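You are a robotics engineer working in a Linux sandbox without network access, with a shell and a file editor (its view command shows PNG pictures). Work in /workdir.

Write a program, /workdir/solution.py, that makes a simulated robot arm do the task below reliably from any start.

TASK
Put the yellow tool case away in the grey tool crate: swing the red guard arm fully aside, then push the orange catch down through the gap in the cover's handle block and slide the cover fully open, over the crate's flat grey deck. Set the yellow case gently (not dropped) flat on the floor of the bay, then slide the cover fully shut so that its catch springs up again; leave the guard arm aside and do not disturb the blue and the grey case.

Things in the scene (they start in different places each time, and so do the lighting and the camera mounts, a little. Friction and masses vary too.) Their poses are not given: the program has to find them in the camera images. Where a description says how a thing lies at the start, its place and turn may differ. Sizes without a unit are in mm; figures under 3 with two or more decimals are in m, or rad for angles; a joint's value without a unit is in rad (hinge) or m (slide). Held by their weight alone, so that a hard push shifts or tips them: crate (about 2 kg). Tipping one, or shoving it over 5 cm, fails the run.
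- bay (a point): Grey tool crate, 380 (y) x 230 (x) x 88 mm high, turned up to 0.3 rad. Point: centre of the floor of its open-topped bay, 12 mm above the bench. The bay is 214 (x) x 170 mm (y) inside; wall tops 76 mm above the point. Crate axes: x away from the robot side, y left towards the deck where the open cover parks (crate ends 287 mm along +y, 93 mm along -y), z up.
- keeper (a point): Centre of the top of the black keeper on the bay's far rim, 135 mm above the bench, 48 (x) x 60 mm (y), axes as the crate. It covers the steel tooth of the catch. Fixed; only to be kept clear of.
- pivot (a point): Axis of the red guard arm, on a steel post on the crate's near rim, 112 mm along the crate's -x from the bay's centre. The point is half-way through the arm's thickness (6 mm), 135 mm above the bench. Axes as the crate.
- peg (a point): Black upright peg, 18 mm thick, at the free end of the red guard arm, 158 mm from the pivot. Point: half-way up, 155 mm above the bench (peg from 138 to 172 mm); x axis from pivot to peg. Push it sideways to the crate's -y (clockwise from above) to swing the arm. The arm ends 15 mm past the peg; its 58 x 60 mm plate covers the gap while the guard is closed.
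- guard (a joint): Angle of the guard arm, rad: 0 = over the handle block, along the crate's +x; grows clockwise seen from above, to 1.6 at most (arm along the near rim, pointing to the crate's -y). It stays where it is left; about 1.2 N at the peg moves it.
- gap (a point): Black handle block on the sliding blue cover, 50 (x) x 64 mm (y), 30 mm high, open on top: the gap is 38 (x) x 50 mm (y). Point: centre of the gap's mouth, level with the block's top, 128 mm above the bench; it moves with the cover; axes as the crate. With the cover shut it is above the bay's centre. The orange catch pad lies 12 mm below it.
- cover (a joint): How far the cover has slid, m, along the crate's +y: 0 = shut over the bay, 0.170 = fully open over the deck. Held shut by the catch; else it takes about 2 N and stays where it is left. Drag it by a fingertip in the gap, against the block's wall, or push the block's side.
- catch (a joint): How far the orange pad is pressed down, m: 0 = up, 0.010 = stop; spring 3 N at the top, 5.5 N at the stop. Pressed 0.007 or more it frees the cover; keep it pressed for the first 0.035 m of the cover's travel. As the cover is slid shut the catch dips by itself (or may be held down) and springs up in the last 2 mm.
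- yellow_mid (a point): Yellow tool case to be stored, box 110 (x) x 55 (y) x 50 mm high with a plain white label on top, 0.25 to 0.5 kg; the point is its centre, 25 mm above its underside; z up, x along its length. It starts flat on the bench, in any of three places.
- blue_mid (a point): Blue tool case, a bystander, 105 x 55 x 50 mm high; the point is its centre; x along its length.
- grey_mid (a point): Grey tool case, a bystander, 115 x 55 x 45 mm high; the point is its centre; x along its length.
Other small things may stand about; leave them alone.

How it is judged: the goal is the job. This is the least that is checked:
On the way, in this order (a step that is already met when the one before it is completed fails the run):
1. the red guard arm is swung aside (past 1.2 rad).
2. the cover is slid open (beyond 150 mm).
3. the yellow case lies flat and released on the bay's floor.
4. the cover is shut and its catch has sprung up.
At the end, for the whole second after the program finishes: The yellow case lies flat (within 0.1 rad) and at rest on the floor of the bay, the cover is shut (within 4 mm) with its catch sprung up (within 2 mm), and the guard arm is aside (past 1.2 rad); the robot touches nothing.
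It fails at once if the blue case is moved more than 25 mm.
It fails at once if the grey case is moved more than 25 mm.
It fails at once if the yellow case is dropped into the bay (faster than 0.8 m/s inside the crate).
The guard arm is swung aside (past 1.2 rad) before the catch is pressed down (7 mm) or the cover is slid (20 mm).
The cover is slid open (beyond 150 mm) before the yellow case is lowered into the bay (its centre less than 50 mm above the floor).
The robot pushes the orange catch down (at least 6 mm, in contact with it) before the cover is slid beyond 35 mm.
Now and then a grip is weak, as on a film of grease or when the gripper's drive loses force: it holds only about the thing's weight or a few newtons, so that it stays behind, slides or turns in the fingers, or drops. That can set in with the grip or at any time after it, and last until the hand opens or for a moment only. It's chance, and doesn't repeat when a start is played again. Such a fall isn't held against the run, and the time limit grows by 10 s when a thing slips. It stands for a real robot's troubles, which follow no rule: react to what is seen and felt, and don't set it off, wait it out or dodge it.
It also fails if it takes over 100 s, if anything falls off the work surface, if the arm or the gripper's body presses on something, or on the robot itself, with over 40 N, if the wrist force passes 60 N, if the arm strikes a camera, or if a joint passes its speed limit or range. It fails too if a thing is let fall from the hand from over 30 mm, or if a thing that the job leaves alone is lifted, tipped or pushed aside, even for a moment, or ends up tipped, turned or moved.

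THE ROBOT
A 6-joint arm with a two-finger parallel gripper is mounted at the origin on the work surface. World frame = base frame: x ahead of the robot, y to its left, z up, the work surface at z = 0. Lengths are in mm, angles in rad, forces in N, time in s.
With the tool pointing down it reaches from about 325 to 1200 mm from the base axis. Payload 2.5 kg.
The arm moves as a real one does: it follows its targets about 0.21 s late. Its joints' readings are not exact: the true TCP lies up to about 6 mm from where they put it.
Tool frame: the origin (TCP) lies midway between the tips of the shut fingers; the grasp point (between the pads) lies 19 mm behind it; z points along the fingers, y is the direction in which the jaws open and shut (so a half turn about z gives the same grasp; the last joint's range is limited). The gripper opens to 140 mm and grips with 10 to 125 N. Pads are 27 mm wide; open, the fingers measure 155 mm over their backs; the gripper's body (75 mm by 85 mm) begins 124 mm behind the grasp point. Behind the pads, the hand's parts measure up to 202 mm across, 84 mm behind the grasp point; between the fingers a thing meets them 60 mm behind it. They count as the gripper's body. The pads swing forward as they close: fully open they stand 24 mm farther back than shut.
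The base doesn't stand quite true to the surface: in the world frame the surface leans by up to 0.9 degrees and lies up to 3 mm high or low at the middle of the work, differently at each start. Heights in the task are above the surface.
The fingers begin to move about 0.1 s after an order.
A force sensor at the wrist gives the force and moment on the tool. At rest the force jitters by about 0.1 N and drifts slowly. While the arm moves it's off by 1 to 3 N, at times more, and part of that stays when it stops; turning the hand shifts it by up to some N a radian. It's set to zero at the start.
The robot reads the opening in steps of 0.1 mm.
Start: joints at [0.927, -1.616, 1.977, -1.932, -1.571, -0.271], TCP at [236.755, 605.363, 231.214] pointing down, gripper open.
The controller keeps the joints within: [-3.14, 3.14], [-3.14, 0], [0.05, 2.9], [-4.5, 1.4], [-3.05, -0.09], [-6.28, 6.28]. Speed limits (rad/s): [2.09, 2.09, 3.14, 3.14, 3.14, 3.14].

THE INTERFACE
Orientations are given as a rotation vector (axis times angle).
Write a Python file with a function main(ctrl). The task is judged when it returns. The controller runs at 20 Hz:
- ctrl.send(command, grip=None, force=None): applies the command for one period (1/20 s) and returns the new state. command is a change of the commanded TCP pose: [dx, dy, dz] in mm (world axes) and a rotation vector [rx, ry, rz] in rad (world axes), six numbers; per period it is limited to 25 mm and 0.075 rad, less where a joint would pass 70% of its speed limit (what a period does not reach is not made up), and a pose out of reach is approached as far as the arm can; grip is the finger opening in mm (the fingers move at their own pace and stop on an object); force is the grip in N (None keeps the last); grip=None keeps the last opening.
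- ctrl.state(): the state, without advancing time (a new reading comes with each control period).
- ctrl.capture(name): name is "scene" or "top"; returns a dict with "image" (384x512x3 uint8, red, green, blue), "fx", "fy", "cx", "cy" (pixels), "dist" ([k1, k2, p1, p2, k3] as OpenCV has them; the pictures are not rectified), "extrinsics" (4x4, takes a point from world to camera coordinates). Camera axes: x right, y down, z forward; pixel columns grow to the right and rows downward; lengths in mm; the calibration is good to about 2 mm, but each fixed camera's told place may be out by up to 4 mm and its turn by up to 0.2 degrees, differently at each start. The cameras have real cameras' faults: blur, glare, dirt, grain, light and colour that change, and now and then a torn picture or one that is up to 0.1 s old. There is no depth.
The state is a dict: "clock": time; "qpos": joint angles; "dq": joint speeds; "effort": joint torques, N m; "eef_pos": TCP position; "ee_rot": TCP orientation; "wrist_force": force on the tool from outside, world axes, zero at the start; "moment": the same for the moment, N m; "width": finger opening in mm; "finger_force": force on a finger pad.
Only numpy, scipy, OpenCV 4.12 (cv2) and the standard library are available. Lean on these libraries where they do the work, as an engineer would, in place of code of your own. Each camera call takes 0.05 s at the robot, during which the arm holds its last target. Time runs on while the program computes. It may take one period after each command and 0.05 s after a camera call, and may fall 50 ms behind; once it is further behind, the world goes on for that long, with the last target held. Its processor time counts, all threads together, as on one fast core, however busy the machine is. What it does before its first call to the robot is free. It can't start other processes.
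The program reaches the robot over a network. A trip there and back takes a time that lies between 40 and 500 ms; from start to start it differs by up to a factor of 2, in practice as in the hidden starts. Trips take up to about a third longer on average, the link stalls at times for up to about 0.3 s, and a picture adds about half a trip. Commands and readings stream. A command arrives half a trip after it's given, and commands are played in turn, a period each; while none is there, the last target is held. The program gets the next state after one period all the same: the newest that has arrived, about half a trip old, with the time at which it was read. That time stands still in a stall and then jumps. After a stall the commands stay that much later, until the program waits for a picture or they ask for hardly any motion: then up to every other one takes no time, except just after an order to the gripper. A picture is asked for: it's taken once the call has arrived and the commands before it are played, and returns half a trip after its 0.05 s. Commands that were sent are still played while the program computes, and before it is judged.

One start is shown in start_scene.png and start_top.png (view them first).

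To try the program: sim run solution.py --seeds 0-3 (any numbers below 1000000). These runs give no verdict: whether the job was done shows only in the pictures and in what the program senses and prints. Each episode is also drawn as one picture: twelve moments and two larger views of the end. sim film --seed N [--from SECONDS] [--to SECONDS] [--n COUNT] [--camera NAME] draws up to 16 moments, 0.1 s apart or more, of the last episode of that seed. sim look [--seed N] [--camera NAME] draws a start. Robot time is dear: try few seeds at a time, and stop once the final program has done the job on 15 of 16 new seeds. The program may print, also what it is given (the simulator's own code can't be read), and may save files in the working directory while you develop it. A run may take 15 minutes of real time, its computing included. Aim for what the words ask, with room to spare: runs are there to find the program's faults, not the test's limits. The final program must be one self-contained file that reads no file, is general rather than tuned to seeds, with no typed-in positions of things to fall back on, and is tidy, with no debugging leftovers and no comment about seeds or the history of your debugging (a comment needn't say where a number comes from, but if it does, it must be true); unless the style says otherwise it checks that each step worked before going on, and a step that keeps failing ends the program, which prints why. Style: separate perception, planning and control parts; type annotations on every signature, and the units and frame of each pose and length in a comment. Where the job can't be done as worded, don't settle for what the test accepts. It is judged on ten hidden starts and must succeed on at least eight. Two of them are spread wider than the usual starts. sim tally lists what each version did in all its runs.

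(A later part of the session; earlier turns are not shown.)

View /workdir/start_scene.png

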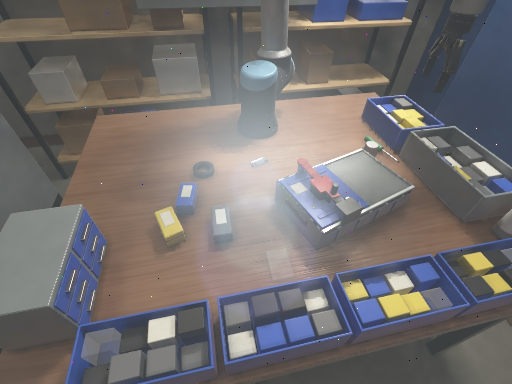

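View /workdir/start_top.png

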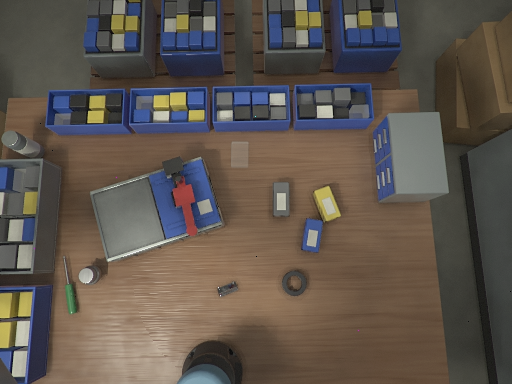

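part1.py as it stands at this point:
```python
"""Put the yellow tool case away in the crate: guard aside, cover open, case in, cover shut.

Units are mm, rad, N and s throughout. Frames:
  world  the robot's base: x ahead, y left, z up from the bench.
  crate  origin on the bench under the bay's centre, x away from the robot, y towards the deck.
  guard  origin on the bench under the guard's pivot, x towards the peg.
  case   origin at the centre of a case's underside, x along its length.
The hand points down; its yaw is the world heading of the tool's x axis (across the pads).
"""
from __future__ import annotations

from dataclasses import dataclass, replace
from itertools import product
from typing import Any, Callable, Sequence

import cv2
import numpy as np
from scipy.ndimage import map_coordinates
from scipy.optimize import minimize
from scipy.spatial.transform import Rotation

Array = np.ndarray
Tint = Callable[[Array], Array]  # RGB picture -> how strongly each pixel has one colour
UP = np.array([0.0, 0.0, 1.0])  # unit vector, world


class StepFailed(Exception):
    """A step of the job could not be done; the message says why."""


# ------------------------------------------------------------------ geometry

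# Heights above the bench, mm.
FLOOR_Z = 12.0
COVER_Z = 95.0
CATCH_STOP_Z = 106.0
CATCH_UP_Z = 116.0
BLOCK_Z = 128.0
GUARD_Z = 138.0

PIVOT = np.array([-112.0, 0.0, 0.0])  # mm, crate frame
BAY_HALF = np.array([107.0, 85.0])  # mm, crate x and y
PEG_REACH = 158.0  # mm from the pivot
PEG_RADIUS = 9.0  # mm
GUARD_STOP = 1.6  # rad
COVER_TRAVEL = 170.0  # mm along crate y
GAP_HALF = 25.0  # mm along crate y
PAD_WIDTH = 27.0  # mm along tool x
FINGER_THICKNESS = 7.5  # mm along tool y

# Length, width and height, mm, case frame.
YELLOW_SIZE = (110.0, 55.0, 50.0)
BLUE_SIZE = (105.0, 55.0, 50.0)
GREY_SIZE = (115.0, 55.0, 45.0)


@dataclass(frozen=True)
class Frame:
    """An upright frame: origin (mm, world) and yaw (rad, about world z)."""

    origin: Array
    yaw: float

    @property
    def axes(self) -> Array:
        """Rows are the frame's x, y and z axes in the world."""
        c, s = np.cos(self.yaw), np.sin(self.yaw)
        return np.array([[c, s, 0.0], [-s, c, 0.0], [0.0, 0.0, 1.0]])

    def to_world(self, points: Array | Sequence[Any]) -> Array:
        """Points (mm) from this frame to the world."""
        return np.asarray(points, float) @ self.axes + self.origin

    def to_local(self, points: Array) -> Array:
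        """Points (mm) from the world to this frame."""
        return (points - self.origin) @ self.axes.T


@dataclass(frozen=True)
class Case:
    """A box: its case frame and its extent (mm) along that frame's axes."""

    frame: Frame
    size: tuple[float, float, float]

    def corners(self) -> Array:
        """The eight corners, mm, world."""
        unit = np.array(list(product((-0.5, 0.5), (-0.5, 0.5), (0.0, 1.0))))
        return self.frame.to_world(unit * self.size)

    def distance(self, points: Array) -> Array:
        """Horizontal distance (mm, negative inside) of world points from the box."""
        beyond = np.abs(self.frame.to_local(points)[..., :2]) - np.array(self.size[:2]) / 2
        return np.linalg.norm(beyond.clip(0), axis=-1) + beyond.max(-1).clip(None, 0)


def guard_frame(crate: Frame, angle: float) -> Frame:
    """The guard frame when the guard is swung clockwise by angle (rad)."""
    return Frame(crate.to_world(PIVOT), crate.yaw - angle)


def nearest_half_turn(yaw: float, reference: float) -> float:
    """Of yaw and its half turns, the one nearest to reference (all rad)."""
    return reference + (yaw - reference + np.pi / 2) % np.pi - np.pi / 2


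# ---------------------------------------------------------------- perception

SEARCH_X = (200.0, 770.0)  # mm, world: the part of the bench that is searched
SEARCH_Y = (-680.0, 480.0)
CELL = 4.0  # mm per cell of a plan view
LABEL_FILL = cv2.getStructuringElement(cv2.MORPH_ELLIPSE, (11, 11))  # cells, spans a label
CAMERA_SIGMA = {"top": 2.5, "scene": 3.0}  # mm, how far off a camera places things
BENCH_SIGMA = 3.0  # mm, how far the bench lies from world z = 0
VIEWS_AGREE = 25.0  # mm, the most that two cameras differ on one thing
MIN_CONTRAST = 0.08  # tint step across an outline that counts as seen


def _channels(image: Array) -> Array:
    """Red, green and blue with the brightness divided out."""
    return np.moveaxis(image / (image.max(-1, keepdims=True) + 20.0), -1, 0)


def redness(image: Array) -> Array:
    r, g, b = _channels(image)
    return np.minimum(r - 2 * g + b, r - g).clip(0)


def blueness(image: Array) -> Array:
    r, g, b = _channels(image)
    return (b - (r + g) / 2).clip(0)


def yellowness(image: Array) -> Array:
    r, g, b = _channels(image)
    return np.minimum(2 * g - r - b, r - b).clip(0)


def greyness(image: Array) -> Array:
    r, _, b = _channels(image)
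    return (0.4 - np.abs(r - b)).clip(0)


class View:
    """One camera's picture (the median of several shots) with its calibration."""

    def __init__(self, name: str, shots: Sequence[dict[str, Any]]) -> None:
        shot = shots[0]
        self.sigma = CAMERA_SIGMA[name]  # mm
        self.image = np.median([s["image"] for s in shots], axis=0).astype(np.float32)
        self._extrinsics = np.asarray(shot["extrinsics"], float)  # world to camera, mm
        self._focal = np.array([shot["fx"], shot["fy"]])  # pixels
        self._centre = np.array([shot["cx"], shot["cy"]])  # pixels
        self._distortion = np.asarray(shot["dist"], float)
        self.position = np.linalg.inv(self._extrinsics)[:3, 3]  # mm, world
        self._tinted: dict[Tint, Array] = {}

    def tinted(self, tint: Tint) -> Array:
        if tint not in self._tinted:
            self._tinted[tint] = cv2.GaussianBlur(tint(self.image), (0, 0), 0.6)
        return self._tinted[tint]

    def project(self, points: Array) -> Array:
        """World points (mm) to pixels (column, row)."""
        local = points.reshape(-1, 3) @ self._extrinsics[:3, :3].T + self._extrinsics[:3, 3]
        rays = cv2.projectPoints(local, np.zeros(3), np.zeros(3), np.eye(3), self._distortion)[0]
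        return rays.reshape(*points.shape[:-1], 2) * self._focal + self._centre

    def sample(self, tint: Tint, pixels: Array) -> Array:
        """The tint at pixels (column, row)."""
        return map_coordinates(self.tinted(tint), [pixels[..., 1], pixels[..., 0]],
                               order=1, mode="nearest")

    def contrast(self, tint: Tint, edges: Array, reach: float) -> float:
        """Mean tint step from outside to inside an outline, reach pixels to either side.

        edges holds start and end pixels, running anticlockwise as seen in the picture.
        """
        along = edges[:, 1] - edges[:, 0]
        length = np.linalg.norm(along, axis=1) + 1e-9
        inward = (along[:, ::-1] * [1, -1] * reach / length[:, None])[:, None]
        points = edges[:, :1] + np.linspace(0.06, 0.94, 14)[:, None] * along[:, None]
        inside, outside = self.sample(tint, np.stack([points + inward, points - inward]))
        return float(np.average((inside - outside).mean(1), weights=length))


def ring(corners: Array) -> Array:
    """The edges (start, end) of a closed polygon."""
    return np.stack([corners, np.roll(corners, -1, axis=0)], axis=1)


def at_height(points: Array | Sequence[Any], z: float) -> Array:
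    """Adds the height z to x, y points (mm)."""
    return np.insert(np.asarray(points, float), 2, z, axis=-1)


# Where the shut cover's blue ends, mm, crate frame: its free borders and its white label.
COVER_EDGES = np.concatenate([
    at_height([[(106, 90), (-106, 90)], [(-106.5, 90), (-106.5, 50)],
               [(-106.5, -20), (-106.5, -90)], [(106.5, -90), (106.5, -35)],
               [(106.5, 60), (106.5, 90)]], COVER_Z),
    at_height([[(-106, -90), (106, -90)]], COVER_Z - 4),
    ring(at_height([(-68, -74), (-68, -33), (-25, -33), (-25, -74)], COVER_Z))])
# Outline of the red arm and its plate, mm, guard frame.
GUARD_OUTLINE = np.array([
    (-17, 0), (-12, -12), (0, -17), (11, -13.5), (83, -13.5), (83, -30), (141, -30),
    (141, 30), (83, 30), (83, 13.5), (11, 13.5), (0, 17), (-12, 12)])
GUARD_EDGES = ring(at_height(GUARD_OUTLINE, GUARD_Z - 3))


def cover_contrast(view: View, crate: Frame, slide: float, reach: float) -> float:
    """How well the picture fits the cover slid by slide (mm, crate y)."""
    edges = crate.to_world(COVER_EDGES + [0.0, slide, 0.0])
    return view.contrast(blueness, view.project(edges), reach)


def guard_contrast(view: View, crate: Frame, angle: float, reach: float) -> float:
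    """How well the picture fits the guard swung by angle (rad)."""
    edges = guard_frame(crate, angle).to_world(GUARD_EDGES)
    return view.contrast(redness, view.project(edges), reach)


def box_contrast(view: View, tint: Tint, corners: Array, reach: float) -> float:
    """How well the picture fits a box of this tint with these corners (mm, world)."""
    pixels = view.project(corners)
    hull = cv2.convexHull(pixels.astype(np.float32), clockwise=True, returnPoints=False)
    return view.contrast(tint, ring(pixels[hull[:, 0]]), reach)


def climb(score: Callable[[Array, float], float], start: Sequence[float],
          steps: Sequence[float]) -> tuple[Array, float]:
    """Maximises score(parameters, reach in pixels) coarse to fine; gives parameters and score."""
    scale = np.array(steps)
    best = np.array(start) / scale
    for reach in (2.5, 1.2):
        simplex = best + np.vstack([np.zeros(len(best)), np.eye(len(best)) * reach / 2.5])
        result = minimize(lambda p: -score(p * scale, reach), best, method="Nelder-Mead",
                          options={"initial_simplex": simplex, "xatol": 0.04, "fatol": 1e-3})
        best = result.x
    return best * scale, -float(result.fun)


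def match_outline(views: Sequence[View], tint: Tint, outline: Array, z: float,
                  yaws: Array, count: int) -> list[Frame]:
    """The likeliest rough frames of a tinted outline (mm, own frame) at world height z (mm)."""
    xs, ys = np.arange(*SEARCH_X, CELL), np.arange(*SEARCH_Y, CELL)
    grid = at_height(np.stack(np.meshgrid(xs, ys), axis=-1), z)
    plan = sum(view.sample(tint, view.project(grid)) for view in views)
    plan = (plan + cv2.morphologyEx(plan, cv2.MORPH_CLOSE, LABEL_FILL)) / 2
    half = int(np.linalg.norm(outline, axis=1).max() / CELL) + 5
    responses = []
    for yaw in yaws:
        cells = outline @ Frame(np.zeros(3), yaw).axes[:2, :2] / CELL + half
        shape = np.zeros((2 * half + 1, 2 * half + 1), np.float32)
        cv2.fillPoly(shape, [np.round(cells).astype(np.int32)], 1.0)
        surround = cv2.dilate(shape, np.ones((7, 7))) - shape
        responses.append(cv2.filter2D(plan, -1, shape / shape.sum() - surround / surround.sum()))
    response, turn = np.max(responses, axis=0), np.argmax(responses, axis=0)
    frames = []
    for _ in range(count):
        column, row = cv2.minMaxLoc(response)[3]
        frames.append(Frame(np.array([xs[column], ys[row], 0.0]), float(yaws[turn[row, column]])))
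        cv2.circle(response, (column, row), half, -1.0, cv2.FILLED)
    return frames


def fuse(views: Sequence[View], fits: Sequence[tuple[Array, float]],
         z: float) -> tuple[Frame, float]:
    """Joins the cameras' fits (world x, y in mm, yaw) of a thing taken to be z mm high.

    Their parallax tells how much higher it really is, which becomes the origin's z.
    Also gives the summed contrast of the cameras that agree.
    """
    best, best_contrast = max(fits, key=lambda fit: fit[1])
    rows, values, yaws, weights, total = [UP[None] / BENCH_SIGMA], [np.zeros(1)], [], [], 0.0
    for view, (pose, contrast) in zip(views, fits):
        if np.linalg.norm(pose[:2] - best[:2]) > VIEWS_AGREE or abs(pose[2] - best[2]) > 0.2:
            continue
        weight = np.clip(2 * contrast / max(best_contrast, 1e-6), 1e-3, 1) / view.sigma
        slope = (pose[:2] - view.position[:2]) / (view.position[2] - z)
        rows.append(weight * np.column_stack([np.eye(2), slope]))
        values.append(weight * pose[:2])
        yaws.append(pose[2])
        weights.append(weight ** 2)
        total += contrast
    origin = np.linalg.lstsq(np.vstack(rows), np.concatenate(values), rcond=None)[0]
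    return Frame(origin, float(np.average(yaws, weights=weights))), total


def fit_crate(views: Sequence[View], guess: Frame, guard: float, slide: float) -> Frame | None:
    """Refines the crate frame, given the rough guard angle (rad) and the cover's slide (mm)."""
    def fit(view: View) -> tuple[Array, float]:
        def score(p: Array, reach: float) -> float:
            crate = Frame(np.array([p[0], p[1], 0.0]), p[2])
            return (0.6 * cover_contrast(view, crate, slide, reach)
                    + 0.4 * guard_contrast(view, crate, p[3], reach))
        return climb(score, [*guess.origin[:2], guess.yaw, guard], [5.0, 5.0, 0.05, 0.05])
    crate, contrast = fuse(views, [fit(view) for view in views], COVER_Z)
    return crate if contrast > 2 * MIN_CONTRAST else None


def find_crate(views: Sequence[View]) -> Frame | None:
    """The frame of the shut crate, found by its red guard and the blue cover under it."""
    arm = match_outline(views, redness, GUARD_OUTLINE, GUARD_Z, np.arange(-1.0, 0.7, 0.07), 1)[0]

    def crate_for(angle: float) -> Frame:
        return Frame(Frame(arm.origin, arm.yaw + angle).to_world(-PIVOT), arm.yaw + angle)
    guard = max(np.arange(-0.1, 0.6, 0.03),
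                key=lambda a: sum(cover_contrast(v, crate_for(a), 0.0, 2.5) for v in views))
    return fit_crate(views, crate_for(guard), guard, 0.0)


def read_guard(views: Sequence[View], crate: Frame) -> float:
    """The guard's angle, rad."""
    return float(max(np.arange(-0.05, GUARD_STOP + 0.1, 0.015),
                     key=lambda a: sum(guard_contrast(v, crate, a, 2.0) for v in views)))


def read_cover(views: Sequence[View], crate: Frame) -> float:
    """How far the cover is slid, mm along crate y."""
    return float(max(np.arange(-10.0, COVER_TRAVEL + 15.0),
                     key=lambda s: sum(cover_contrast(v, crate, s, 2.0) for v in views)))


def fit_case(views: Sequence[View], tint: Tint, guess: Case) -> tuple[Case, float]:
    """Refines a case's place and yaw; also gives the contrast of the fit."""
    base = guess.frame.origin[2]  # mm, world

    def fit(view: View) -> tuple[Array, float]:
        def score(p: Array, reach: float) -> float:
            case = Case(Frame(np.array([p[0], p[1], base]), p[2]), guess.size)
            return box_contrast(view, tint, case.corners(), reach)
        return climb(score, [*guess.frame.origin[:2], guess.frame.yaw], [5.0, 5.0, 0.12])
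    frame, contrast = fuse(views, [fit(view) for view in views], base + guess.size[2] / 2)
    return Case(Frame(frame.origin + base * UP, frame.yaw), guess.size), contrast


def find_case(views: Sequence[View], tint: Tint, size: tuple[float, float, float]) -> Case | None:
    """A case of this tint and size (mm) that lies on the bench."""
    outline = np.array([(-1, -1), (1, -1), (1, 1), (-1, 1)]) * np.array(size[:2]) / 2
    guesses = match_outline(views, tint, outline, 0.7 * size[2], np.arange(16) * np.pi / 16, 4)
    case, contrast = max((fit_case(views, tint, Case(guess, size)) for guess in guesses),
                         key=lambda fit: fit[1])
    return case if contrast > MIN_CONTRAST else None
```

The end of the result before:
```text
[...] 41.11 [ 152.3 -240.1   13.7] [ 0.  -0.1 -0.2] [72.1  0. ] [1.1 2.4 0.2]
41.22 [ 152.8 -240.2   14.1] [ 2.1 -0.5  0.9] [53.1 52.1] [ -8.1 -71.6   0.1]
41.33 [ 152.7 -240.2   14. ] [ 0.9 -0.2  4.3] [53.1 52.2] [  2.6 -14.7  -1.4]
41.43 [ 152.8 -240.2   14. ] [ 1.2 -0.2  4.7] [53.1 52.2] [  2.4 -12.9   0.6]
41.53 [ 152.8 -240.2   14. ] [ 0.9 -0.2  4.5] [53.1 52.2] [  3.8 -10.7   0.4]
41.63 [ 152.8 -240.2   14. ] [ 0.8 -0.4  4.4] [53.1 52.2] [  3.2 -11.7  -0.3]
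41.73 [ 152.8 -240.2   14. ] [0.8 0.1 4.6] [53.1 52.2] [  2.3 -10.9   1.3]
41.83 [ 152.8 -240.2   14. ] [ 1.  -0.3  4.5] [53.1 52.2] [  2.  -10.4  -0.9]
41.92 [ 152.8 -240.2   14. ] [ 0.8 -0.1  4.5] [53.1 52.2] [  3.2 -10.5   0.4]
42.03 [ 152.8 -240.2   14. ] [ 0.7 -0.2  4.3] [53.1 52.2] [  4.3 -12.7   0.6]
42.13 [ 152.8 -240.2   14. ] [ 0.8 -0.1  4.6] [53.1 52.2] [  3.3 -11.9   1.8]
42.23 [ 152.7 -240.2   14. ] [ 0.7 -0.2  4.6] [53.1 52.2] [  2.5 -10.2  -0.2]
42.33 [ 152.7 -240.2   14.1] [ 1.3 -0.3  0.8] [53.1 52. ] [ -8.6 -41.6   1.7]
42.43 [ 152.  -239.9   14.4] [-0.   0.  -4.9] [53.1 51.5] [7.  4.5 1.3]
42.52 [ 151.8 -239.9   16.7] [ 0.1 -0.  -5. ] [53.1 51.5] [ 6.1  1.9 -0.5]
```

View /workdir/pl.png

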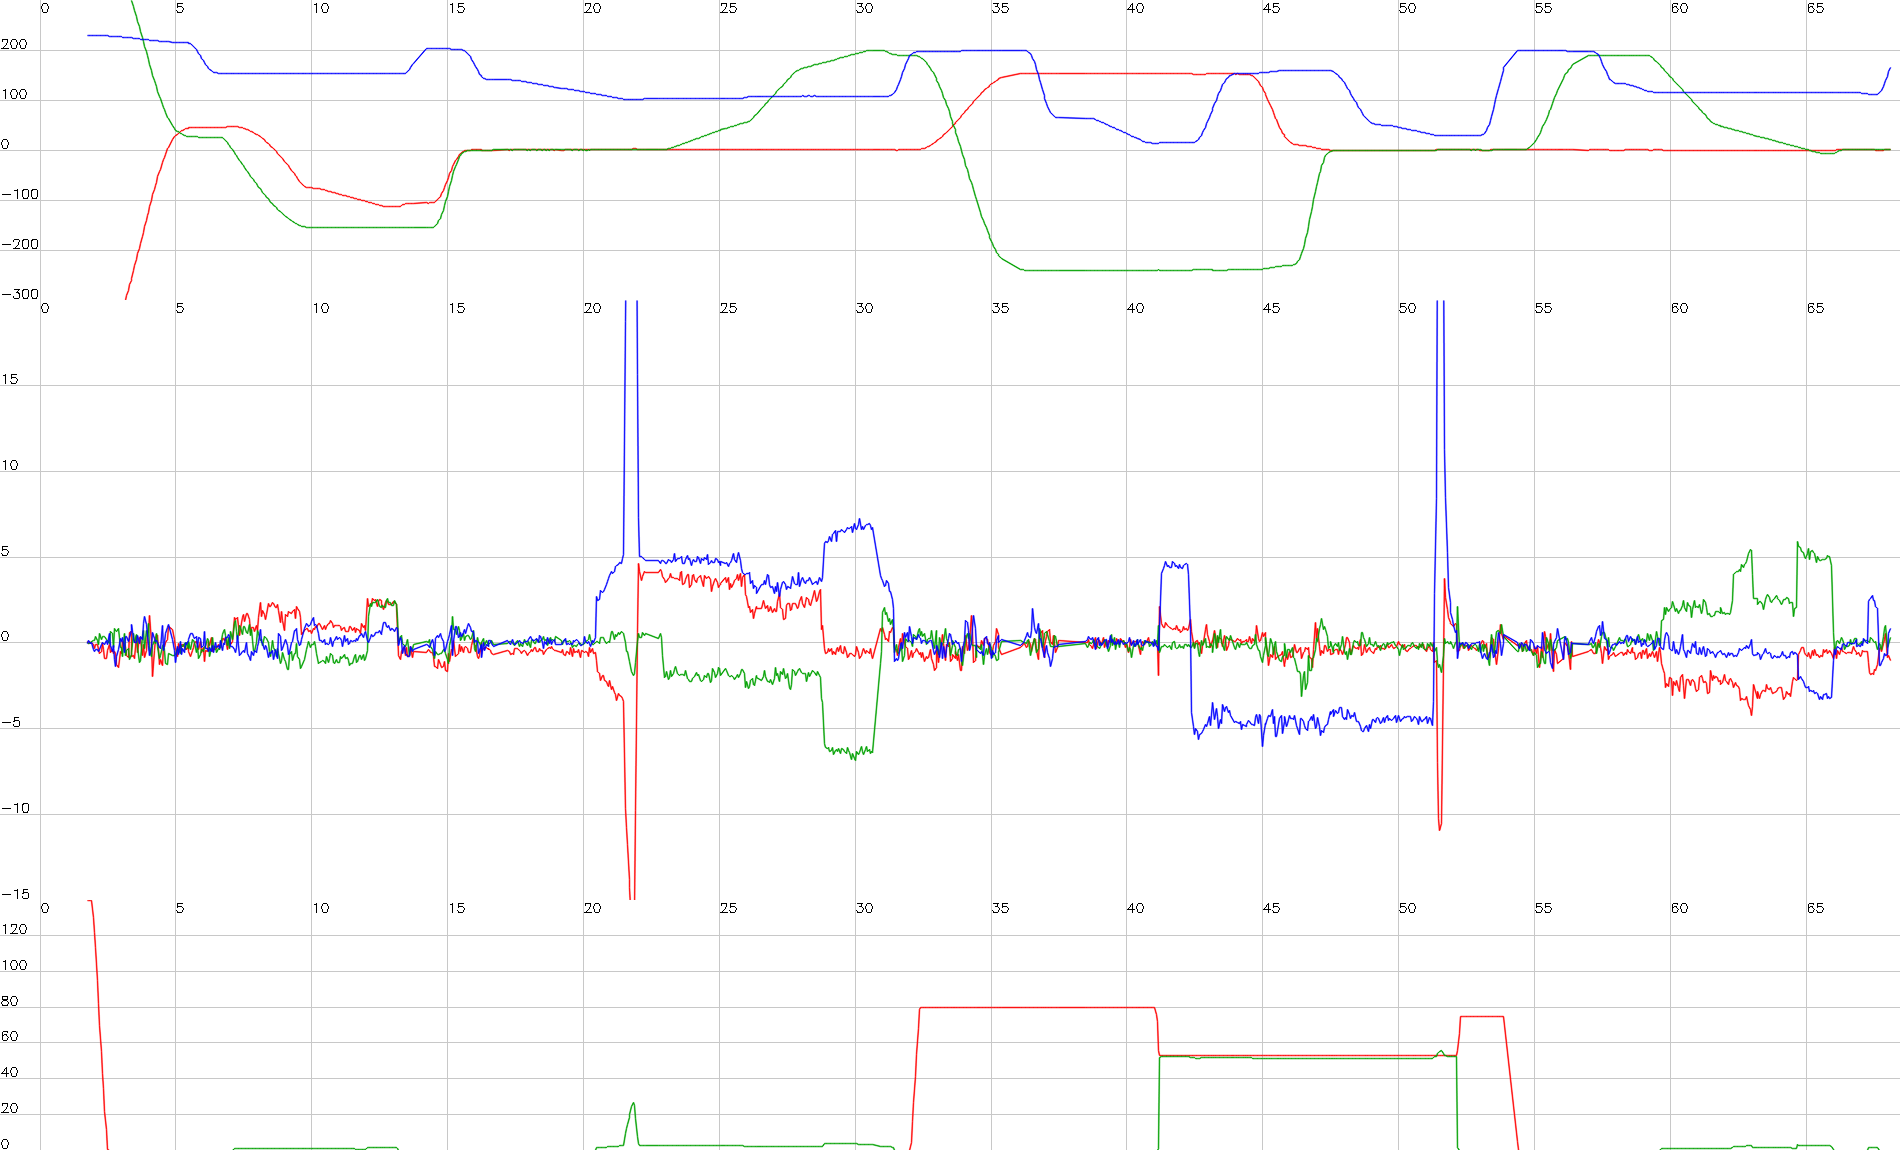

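```bash
cd /workdir; cat > part2.py <<'E'


def find_bystanders(views: Sequence[View]) -> list[Case]:
    """The blue and the grey case, as far as they are seen."""
    cases = [find_case(views, blueness, BLUE_SIZE), find_case(views, greyness, GREY_SIZE)]
    return [case for case in cases if case is not None]


def tinted_spots(views: Sequence[View], tint: Tint, level: float, z: float,
                 known: Sequence[Case], margin: float) -> Array:
    """World x, y (mm) where all cameras see a tint at height z, margin (mm) clear of known cases."""
    grid = search_grid(z)
    spots = np.all([view.sample(tint, view.project(grid)) > level for view in views]
                   + [case.distance(grid) > margin for case in known], axis=0)
    spots = cv2.morphologyEx(spots.astype(np.uint8), cv2.MORPH_OPEN, np.ones((3, 3)))
    return grid[spots > 0, :2]


# ------------------------------------------------------------------ planning

TRAVEL_Z = 215.0  # mm above the bench: the fingertips clear everything on the crate
CARRY_Z = 160.0  # mm above the bench: a held case clears the rim even if it has sagged
PEG_PUSH_Z = 154.0  # mm above the bench
GRASP_Z = 14.0  # mm, TCP above the underside of a gripped case
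AMPLE_ROOM = 17.0  # mm around a finger that covers the errors of cameras and arm
KNUCKLE = 38.0  # mm that the hand stands out beyond a pad's face, along tool y
FAST = 300.0  # mm/s


@dataclass(frozen=True)
class Waypoint:
    """TCP position (mm, world), hand yaw (rad) and the speed (mm/s) on the way there."""

    position: Array
    yaw: float
    speed: float = FAST


@dataclass(frozen=True)
class Grasp:
    """TCP frame at the grip (world), finger opening before it and least clearance (both mm)."""

    tcp: Frame
    opening: float
    room: float

    def above(self, height: float, speed: float = FAST) -> Waypoint:
        """The waypoint height mm over the grip."""
        return Waypoint(self.tcp.origin + height * UP, self.tcp.yaw, speed)


def beside_peg(crate: Frame, angle: float, z: float, speed: float) -> Waypoint:
    """Shut fingers at height z (mm) with their back to the peg of the guard at angle (rad)."""
    guard = guard_frame(crate, angle)
    return Waypoint(guard.to_world([PEG_REACH, PEG_RADIUS + FINGER_THICKNESS, z]), guard.yaw, speed)


def on_cover_line(crate: Frame, y: float, z: float, speed: float = FAST) -> Waypoint:
    """Shut fingers at crate (0, y, z) mm, turned so that they fit the gap best."""
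    return Waypoint(crate.to_world([0.0, y, z]), crate.yaw - np.pi / 2, speed)


def footprint(case: Case) -> Array:
    """World x, y (mm) of points along the border of a box."""
    edges = ring(case.corners()[[0, 2, 6, 4], :2])
    return np.linspace(edges[:, 0], edges[:, 1], 60).reshape(-1, 2)


def crate_footprint(crate: Frame) -> Array:
    """World x, y (mm) of points along the borders of the crate and of its swung guard."""
    body = Case(Frame(crate.to_world([0.0, 97.0, 0.0]), crate.yaw), (230.0, 380.0, COVER_Z))
    guard = guard_frame(crate, GUARD_STOP)
    arm = Case(Frame(guard.to_world([128.0, 0.0, 0.0]), guard.yaw), (90.0, 60.0, GUARD_Z))
    return np.vstack([footprint(body), footprint(arm)])


def plan_grasp(case: Case, crate: Frame, low: Array, tall: Array) -> Grasp:
    """The grip across the case with most room; low and tall are obstacles' world x, y (mm).

    Low obstacles matter to the fingertips only, tall ones to the whole hand.
    """
    centre = Frame(case.frame.origin, nearest_half_turn(case.frame.yaw, crate.yaw))
    low, tall = (p[case.distance(p) < 120.0] for p in (at_height(low, 0.0), at_height(tall, 0.0)))
    options = []
    for along, across, opening in product(np.arange(-24.0, 25.0, 6.0), np.arange(-8.0, 9.0, 2.0),
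                                          np.arange(70.0, 95.0, 4.0)):
        tcp = Frame(centre.to_world([along, across, GRASP_Z]), centre.yaw)
        fingers = Case(tcp, (PAD_WIDTH, opening + 2 * FINGER_THICKNESS, 0.0))
        hand = Case(tcp, (1.5 * PAD_WIDTH, opening + 2 * KNUCKLE, 0.0))
        room = min((opening - case.size[1]) / 2 - abs(across),
                   fingers.distance(low).min(initial=np.inf),
                   hand.distance(tall).min(initial=np.inf))
        options.append((room - 0.15 * abs(along) - 0.1 * abs(across), Grasp(tcp, opening, room)))
    return max(options, key=lambda option: option[0])[1]


def plan_carry(grasp: Grasp, crate: Frame) -> list[Waypoint]:
    """Straight up, then in over the crate's -y end, well clear of the guard's peg."""
    lift = grasp.above(CARRY_Z - GRASP_Z, 150.0)
    entry_y = np.clip(crate.to_local(lift.position)[1], -250.0, 0.0)
    return [grasp.above(10.0, 50.0), lift,
            Waypoint(crate.to_world([20.0, entry_y, CARRY_Z]), crate.yaw, 220.0),
            Waypoint(crate.to_world([-5.0, 0.0, CARRY_Z]), crate.yaw, 220.0)]


# ------------------------------------------------------------------- control

PERIOD = 0.05  # s
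TURN_RATE = 1.2  # rad/s
SMOOTHING = np.hanning(11)[1:-1] / np.hanning(11).sum()  # rounds off starts, stops and corners
STIFF_LEAD = 1.8  # mm that the target may lead the arm towards something rigid
SOFT_LEAD = 3.5  # mm, the same towards something that gives way
TOUCH = 0.5  # N on a finger pad that counts as contact
GRIP_FORCE = 50.0  # N
LIGHT_GRIP = 14.0  # N: still holds the case, but lets it level itself on the floor
PRESSED_Z = CATCH_STOP_Z + 1.3  # mm above the bench: catch free, just short of its stop
RIDING_Z = CATCH_UP_Z - 4.0  # mm above the bench: leaves room for the bench's lean
CATCH_ZONE = 60.0  # mm of finger travel from the shut position with the catch held down
ATTEMPTS = 3


class Arm:
    """Streams motions to the robot and keeps track of the commanded pose."""

    def __init__(self, ctrl: Any) -> None:
        self._ctrl = ctrl
        self.state = ctrl.state()
        self.target = self.position  # commanded TCP, mm, world
        self.yaw = self._measured_yaw()  # commanded, rad

    @property
    def position(self) -> Array:
        """Measured TCP, mm, world."""
        return np.array(self.state["eef_pos"], float)

    @property
    def force(self) -> Array:
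        """Force on the tool, N, world."""
        return np.array(self.state["wrist_force"], float)

    @property
    def pad_force(self) -> float:
        """Force on a finger pad, N."""
        return float(self.state["finger_force"])

    def _measured_yaw(self) -> float:
        x_axis = Rotation.from_rotvec(self.state["ee_rot"]).as_matrix()[:, 0]
        return float(np.arctan2(x_axis[1], x_axis[0]))

    def _send(self, step: Array, grip: float | None = None, force: float | None = None) -> None:
        """One period: step is x, y, z (mm, world) and yaw (rad); grip in mm, force in N."""
        self.state = self._ctrl.send([*step[:3], 0.0, 0.0, step[3]], grip=grip, force=force)
        self.target = self.target + step[:3]
        self.yaw += step[3]

    def look(self, shots: int = 1) -> list[View]:
        return [View(name, [self._ctrl.capture(name) for _ in range(shots)])
                for name in CAMERA_SIGMA]

    def wait(self, seconds: float) -> Array:
        """Holds still; gives the mean wrist force (N, world) of the last periods."""
        forces = [self.force]
        for _ in range(round(seconds / PERIOD)):
            self._send(np.zeros(4))
            forces.append(self.force)
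        return np.mean(forces[-4:], axis=0)

    def grip(self, opening: float, force: float = GRIP_FORCE) -> None:
        """Orders a finger opening (mm) and grip force (N)."""
        self._send(np.zeros(4), opening, force)

    def settle(self) -> None:
        """Waits until the arm has caught up; if it can't, takes its pose as the commanded one."""
        for _ in range(30):
            if np.linalg.norm(self.target - self.position) < 1.0:
                return
            self._send(np.zeros(4))
        if np.linalg.norm(self.target - self.position) > 3.0:
            self.target, self.yaw = self.position, self._measured_yaw()

    def move(self, *path: Waypoint, abort: Callable[[], bool] | None = None) -> bool:
        """Runs smoothly through the waypoints; brakes and gives False once abort() holds."""
        pose, steps, clock = np.append(self.target, self.yaw), [np.zeros(4)], [0.0]
        for point in path:
            leg = np.append(point.position, point.yaw) - pose - steps[-1]
            steps.append(steps[-1] + leg)
            clock.append(clock[-1] + max(np.linalg.norm(leg[:3]) / point.speed,
                                         abs(leg[3]) / TURN_RATE, 1e-3))
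        ticks = np.linspace(0.0, clock[-1], int(clock[-1] / PERIOD) + 2)
        for step in np.column_stack([np.convolve(np.diff(np.interp(ticks, clock, axis)), SMOOTHING)
                                     for axis in np.transpose(steps)]):
            self._send(step)
            if abort is not None and abort():
                for share in (0.75, 0.5, 0.25):
                    self._send(share * step)
                return False
        return True

    def shifted(self, offset: Array, speed: float = FAST) -> Waypoint:
        """The waypoint at an offset (mm, world) from the commanded pose."""
        return Waypoint(self.target + offset, self.yaw, speed)

    def creep(self, direction: Array, distance: float, lead: float,
              felt: Callable[[], bool]) -> bool:
        """Feels its way up to distance (mm) along a world direction; tells whether felt() held.

        The target never leads the measured position by more than lead (mm), which bounds
        the force of a contact however late the network reports it.
        """
        start = self.target
        for _ in range(int(20 * distance / lead) + 30):
            if felt():
                return True
            reached = (self.position - start) @ direction
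            if reached > distance - 0.7:
                break
            allowed = min(distance, reached + lead) - (self.target - start) @ direction
            self._send(np.append(direction * np.clip(allowed, 0.0, lead / 6), 0.0))
        return False

    def descend(self, distance: float, lead: float, felt: Callable[[], bool]) -> bool:
        """Creeps down up to distance (mm) and, on contact, stays at the height where it was felt."""
        if not self.creep(-UP, distance, lead, felt):
            return False
        self._send(np.append((self.position - self.target) * UP, 0.0))
        return True

    def resistance(self, direction: Array, limit: float) -> Callable[[], bool]:
        """A test for limit N more force against the world direction than there is now."""
        rest = self.wait(0.15)
        return lambda: bool((rest - self.force) @ direction > limit)

    def touch_down(self, distance: float) -> bool:
        """Lowers empty fingers up to distance (mm); tells whether they met something."""
        blocked = self.resistance(-UP, 6.0)
        return self.descend(distance, STIFF_LEAD, lambda: self.pad_force > TOUCH or blocked())


class Job:
    """The steps of the task, each checked before the next."""

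    def __init__(self, arm: Arm) -> None:
        self.arm = arm
        for _ in range(ATTEMPTS):
            views = arm.look(3)
            crate, case = find_crate(views), find_case(views, yellowness, YELLOW_SIZE)
            if crate is not None and case is not None:
                break
        else:
            raise StepFailed("the crate or the yellow case is not to be seen")
        self.seen = crate  # the crate frame as the cameras place it
        self.crate = crate  # the same as the arm finds it, once it has touched the catch
        self.guard = read_guard(views, crate)  # rad
        self.grasp = self.choose_grasp(views, case)
        self.open_gap_y = COVER_TRAVEL  # mm, crate y of the gap with the cover open

    def report(self, message: str) -> None:
        print(f"{self.arm.state['clock']:5.1f} s  {message}")

    def choose_grasp(self, views: Sequence[View], case: Case) -> Grasp:
        """Plans the grip on the case among the things seen around it."""
        others = find_bystanders(views)
        clutter = tinted_spots(views, greyness, 0.25, 12.0, [case, *others], 15.0)
        furniture = tinted_spots(views, blueness, 0.1, 30.0, [case, *others], 25.0)
        return plan_grasp(case, self.seen, np.vstack([clutter, *map(footprint, others)]),
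                          np.vstack([furniture, crate_footprint(self.seen)]))

    def rise(self) -> Waypoint:
        """The waypoint straight above the hand at travel height."""
        return self.arm.shifted(UP * (TRAVEL_Z - self.crate.to_local(self.arm.target)[2]), 200.0)

    def swing_guard(self) -> None:
        """Pushes the peg round its arc, feeling for the stop at the end."""
        arm, crate = self.arm, self.crate
        near_stop = GUARD_STOP - 0.08
        arm.grip(0.0)
        for _ in range(ATTEMPTS):
            behind = self.guard - 0.15
            arm.move(beside_peg(crate, behind, TRAVEL_Z, 1.3 * FAST),
                     beside_peg(crate, behind, PEG_PUSH_Z, 100.0))
            arm.move(*(beside_peg(crate, angle, PEG_PUSH_Z, 100.0)
                       for angle in np.linspace(behind, near_stop, 30)),
                     abort=lambda: arm.pad_force > 8.0)
            pushing: list[float] = []

            def at_stop() -> bool:
                pushing.append(arm.pad_force)
                return pushing[-1] > max(float(np.median(pushing)), 0.6) + 0.4
            onward = -guard_frame(crate, GUARD_STOP).axes[1]
            arm.creep(onward, 20.0, SOFT_LEAD, at_stop)
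            arm.move(arm.shifted(-8.0 * onward, 80.0),
                     arm.shifted(-12.0 * onward + (TRAVEL_Z - PEG_PUSH_Z) * UP, 150.0))
            self.guard = read_guard(arm.look(), self.seen)
            self.report(f"guard at {self.guard:.2f} rad")
            if self.guard > GUARD_STOP - 0.15:
                return
        raise StepFailed("the guard arm does not swing aside")

    def find_catch(self) -> None:
        """Lowers the fingertips through the gap onto the catch and corrects the crate frame."""
        arm = self.arm
        arm.move(on_cover_line(self.crate, 0.0, TRAVEL_Z - 15.0),
                 on_cover_line(self.crate, 0.0, BLOCK_Z + 12.0, 150.0))
        for x, y in ((0, 0), (9, 0), (-9, 0), (0, 9), (0, -9)):
            if x or y:
                arm.move(arm.shifted(5.0 * UP))
                height = self.crate.to_local(arm.target)[2]
                arm.move(Waypoint(self.crate.to_world([x, y, height]), arm.yaw))
            arm.settle()
            solid = arm.resistance(-UP, 10.0)
            if not arm.touch_down(38.0):
                break
            touched = Frame(np.append(arm.target[:2], arm.position[2] - CATCH_UP_Z), self.crate.yaw)
            if not arm.descend(4.0, STIFF_LEAD, solid):
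                self.report(f"catch felt {touched.origin[2] - self.seen.origin[2]:+.1f} mm "
                            "from the height seen")
                self.crate = touched
                return
            self.report("met the handle block instead of the catch")
        raise StepFailed("the catch is not to be found in the gap")

    def drag_to_stop(self, sign: float, distance: float, limit: float) -> None:
        """Drags the cover along sign * crate y, up to distance (mm), until it takes limit N more."""
        arm, direction = self.arm, sign * self.crate.axes[1]
        drag: list[float] = []

        def at_stop() -> bool:
            drag.append(-arm.force @ direction)
            return len(drag) > 8 and bool(np.mean(drag[-2:]) > np.median(drag[:12]) + limit)
        arm.creep(direction, distance, SOFT_LEAD, at_stop)

    def jam_test(self) -> Callable[[], bool]:
        """A test for more sideways force than a free cover takes."""
        rest = self.arm.force
        return lambda: bool(abs((self.arm.force - rest) @ self.crate.axes[1]) > 9.0)

    def open_cover(self) -> None:
        """Presses the catch and drags the cover by the gap to its far stop."""
        arm = self.arm
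        self.find_catch()
        crate, jammed = self.crate, self.jam_test()
        arm.move(on_cover_line(crate, 0.0, PRESSED_Z, 30.0))
        arm.move(on_cover_line(crate, 30.0, PRESSED_Z, 40.0), abort=jammed)
        if arm.move(on_cover_line(crate, CATCH_ZONE, PRESSED_Z, 60.0),
                    on_cover_line(crate, CATCH_ZONE + 30.0, RIDING_Z, 80.0),
                    on_cover_line(crate, COVER_TRAVEL - 6.0, RIDING_Z, 80.0), abort=jammed):
            self.drag_to_stop(1.0, 28.0, 1.6)
        self.open_gap_y = (COVER_TRAVEL + crate.to_local(arm.target)[1]) / 2
        arm.move(arm.shifted(6.0 * UP - crate.axes[1], 40.0),
                 on_cover_line(crate, self.open_gap_y, BLOCK_Z, 60.0),
                 on_cover_line(crate, self.open_gap_y, TRAVEL_Z, 200.0))
        slide = read_cover(arm.look(), self.seen)
        self.report(f"cover at {slide:.0f} mm")
        if slide < COVER_TRAVEL - 12.0:
            raise StepFailed("the cover does not slide open")

    def case_lost(self) -> bool:
        return bool(self.arm.state["width"] < 40.0)

    def pick_case(self) -> bool:
        """Lowers the fingers around the case and grips it; tells whether the grip is sound."""
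        arm, grasp = self.arm, self.grasp
        over_top = YELLOW_SIZE[2] - GRASP_Z + 4.0
        arm.grip(grasp.opening)
        arm.move(grasp.above(TRAVEL_Z - GRASP_Z), grasp.above(over_top + 15.0, 200.0),
                 grasp.above(over_top, 80.0))
        arm.settle()
        if grasp.room < AMPLE_ROOM and arm.touch_down(20.0):
            self.report("a finger met something beside the case")
            return False
        if not arm.move(grasp.above(0.0, 50.0), abort=lambda: arm.pad_force > 4.0):
            return False
        arm.settle()
        arm.grip(0.0)
        arm.wait(0.7)
        self.report(f"gripped {arm.state['width']:.1f} mm with {arm.pad_force:.0f} N")
        return not self.case_lost()

    def set_down(self) -> bool:
        """Carries the case to the bay and lowers it until the floor takes its weight."""
        arm, crate = self.arm, self.crate
        path = plan_carry(self.grasp, crate)
        sag = 35.0  # mm that the case can have slid down in the fingers
        low = path[-1].position + (FLOOR_Z + GRASP_Z + sag - CARRY_Z) * UP
        if not (arm.move(*path, abort=self.case_lost)
                and arm.move(Waypoint(low, crate.yaw, 130.0), abort=self.case_lost)):
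            self.report("the case slipped from the fingers")
            return False
        arm.settle()
        arm.grip(0.0, LIGHT_GRIP)
        borne = arm.resistance(-UP, 9.0)
        landed = (arm.descend(sag - 8.0, 2 * SOFT_LEAD, lambda: borne() or self.case_lost())
                  or arm.descend(20.0, STIFF_LEAD, lambda: borne() or self.case_lost()))
        if self.case_lost():
            self.report("the case slipped from the fingers in the bay")
            return False
        self.report(f"set down with the TCP {crate.to_local(arm.position)[2] - FLOOR_Z:.1f} mm "
                    f"over the floor, contact {landed}")
        arm.wait(0.2)
        arm.grip(YELLOW_SIZE[1] + 20.0)
        arm.wait(0.5)
        return landed

    def store_case(self) -> None:
        arm = self.arm
        for _ in range(ATTEMPTS + 1):
            lift = (self.crate.origin - self.seen.origin) * UP
            self.grasp = replace(self.grasp, tcp=Frame(self.grasp.tcp.origin + lift, self.grasp.tcp.yaw))
            self.report(f"room {self.grasp.room:.1f} opening {self.grasp.opening}")
            placed = self.pick_case() and self.set_down()
            arm.move(self.rise(), on_cover_line(self.crate, self.open_gap_y, TRAVEL_Z))
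            arm.grip(0.0)
            views = arm.look(1 if placed else 3)
            case = find_case(views, yellowness, YELLOW_SIZE)
            self.report(f"case {case and self.seen.to_local(case.frame.origin).round()}")
            if placed or (case and np.all(np.abs(self.seen.to_local(case.frame.origin)[:2]) < BAY_HALF)):
                return
            if case is None:
                raise StepFailed("lost")
            self.grasp = self.choose_grasp(views, case)
        raise StepFailed("the yellow case keeps slipping")

    def shut_cover(self) -> None:
        """Drags the cover shut with the catch held down, then feels that the catch is up."""
        arm, crate = self.arm, self.crate
        arm.move(on_cover_line(crate, self.open_gap_y, BLOCK_Z + 5.0, 150.0))
        arm.settle()
        if arm.touch_down(9.0):
            raise StepFailed("the gap of the open cover is not where it was left")
        jammed = self.jam_test()
        arm.move(on_cover_line(crate, self.open_gap_y, RIDING_Z, 40.0))
        arm.move(on_cover_line(crate, CATCH_ZONE + 30.0, RIDING_Z, 80.0),
                 on_cover_line(crate, CATCH_ZONE, PRESSED_Z, 80.0),
                 on_cover_line(crate, self.open_gap_y - COVER_TRAVEL + 6.0, PRESSED_Z, 60.0),
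                 abort=jammed)
        for attempt in range(ATTEMPTS):
            self.drag_to_stop(-1.0, 30.0, 1.8 + attempt)
            arm.move(arm.shifted(UP * (CATCH_UP_Z + 2.5 - crate.to_local(arm.target)[2]), 50.0))
            arm.move(arm.shifted(3.0 * crate.axes[1], 50.0))
            arm.settle()
            if arm.touch_down(5.0):
                depth = CATCH_UP_Z - crate.to_local(arm.position)[2]
                self.report(f"catch felt {depth:.1f} mm down")
                if abs(depth) < 1.5:
                    return
        raise StepFailed("the catch does not spring up")

    def withdraw(self) -> None:
        """Lifts the hand clear and takes a last look."""
        self.arm.move(self.rise(), on_cover_line(self.crate, COVER_TRAVEL, TRAVEL_Z))
        views = self.arm.look()
        self.report(f"done: cover at {read_cover(views, self.seen):.0f} mm, "
                    f"guard at {read_guard(views, self.seen):.2f} rad")


def main(ctrl: Any) -> None:
    cv2.setNumThreads(1)
    try:
        job = Job(Arm(ctrl))
        job.swing_guard()
        job.open_cover()
        job.store_case()
        job.shut_cover()
        job.withdraw()
    except StepFailed as failure:
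        print(f"Stopped: {failure}.")
E
python3 - <<'E'
s=open('/workdir/part1.py').read()
s=s.replace('''def match_outline''','''def search_grid(z: float) -> Array:
    """World points (mm) of the searched area at height z; rows run along x."""
    xs, ys = np.arange(*SEARCH_X, CELL), np.arange(*SEARCH_Y, CELL)
    return at_height(np.stack(np.meshgrid(xs, ys), axis=-1), z)


def match_outline''',1)
s=s.replace('''    xs, ys = np.arange(*SEARCH_X, CELL), np.arange(*SEARCH_Y, CELL)
    grid = at_height(np.stack(np.meshgrid(xs, ys), axis=-1), z)
''','''    grid = search_grid(z)
''').replace("np.array([xs[column], ys[row], 0.0])","grid[row, column] - z * UP")
open('/workdir/part1.py','w').write(s)
E
cat part1.py part2.py wrap.py > dev.py; time sim run dev.py --seeds 0-3
```

```text
seed 0: ran (62.06 s, 1.27 s of it while the program computed)
  peaks (forces smoothed over 0.04 s; joint_speed as a share of its limit): {'wrist_N': 21.52, 'joint_speed': 0.45}
  printed:
     10.5 s  guard at 1.64 rad
     20.7 s  catch felt -5.7 mm from the height seen
     27.6 s  cover at 167 mm
     27.6 s  room 19.5 opening 94.0
     34.9 s  gripped 53.4 mm with 53 N
     43.8 s  set down with the TCP 16.8 mm over the floor, contact True
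     47.2 s  case [-28.   8.  -6.]
     58.7 s  catch felt 0.2 mm down
     60.2 s  done: cover at -1 mm, guard at 1.58 rad
    log logs/5150891656.pkl
seed 1: ran (77.91 s, 2.04 s of it while the program computed)
  peaks (forces smoothed over 0.04 s; joint_speed as a share of its limit): {'wrist_N': 19.91, 'joint_speed': 0.46}
  printed:
     10.4 s  guard at 1.63 rad
     19.7 s  catch felt -0.5 mm from the height seen
     26.3 s  cover at 170 mm
     26.3 s  room 17.2 opening 90.0
     33.2 s  gripped 54.4 mm with 18 N
     34.3 s  the case slipped from the fingers
     37.6 s  case [-134. -489.    1.]
     37.6 s  room 13.0 opening 82.0
     50.3 s  gripped 53.7 mm with 51 N
     59.5 s  set down with the TCP 16.2 mm over the floor, contact True
     62.9 s  case [-24.  12.   6.]
     74.4 s  catch felt -0.1 mm down
     75.9 s  done: cover at 1 mm, guard at 1.60 rad
    log logs/5180080213.pkl
seed 2: ran (61.8 s, 1.31 s of it while the program computed)
  peaks (forces smoothed over 0.04 s; joint_speed as a share of its limit): {'wrist_N': 11.41, 'joint_speed': 0.48}
  printed:
     11.2 s  guard at 1.63 rad
     21.6 s  catch felt -4.5 mm from the height seen
     28.4 s  cover at 169 mm
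     28.4 s  room 19.5 opening 94.0
     35.5 s  gripped 53.4 mm with 52 N
     43.2 s  set down with the TCP 20.8 mm over the floor, contact True
     46.7 s  case [-9.  6.  5.]
     58.4 s  catch felt -0.1 mm down
     59.9 s  done: cover at -1 mm, guard at 1.60 rad
    log logs/5151720464.pkl
seed 3: ran (64.33 s, 1.33 s of it while the program computed)
  peaks (forces smoothed over 0.04 s; joint_speed as a share of its limit): {'wrist_N': 27.08, 'joint_speed': 0.52}
  printed:
     11.3 s  guard at 1.58 rad
     22.5 s  catch felt -4.6 mm from the height seen
     29.3 s  cover at 170 mm
     29.3 s  room 19.5 opening 94.0
     36.0 s  gripped 53.5 mm with 52 N
     45.2 s  set down with the TCP 14.4 mm over the floor, contact True
     48.7 s  case [-8.  2.  5.]
     60.7 s  catch felt 0.1 mm down
     62.2 s  done: cover at 0 mm, guard at 1.61 rad
    log logs/5150393261.pkl
seed 0 drawn, picture: /workdir/pics/film_21_0.png
seed 1 drawn, picture: /workdir/pics/film_21_1.png
seed 2 drawn, picture: /workdir/pics/film_21_2.png
seed 3 drawn, picture: /workdir/pics/film_21_3.png
4 run

real	1m31.423s
user	0m0.031s
sys	0m0.000s
```

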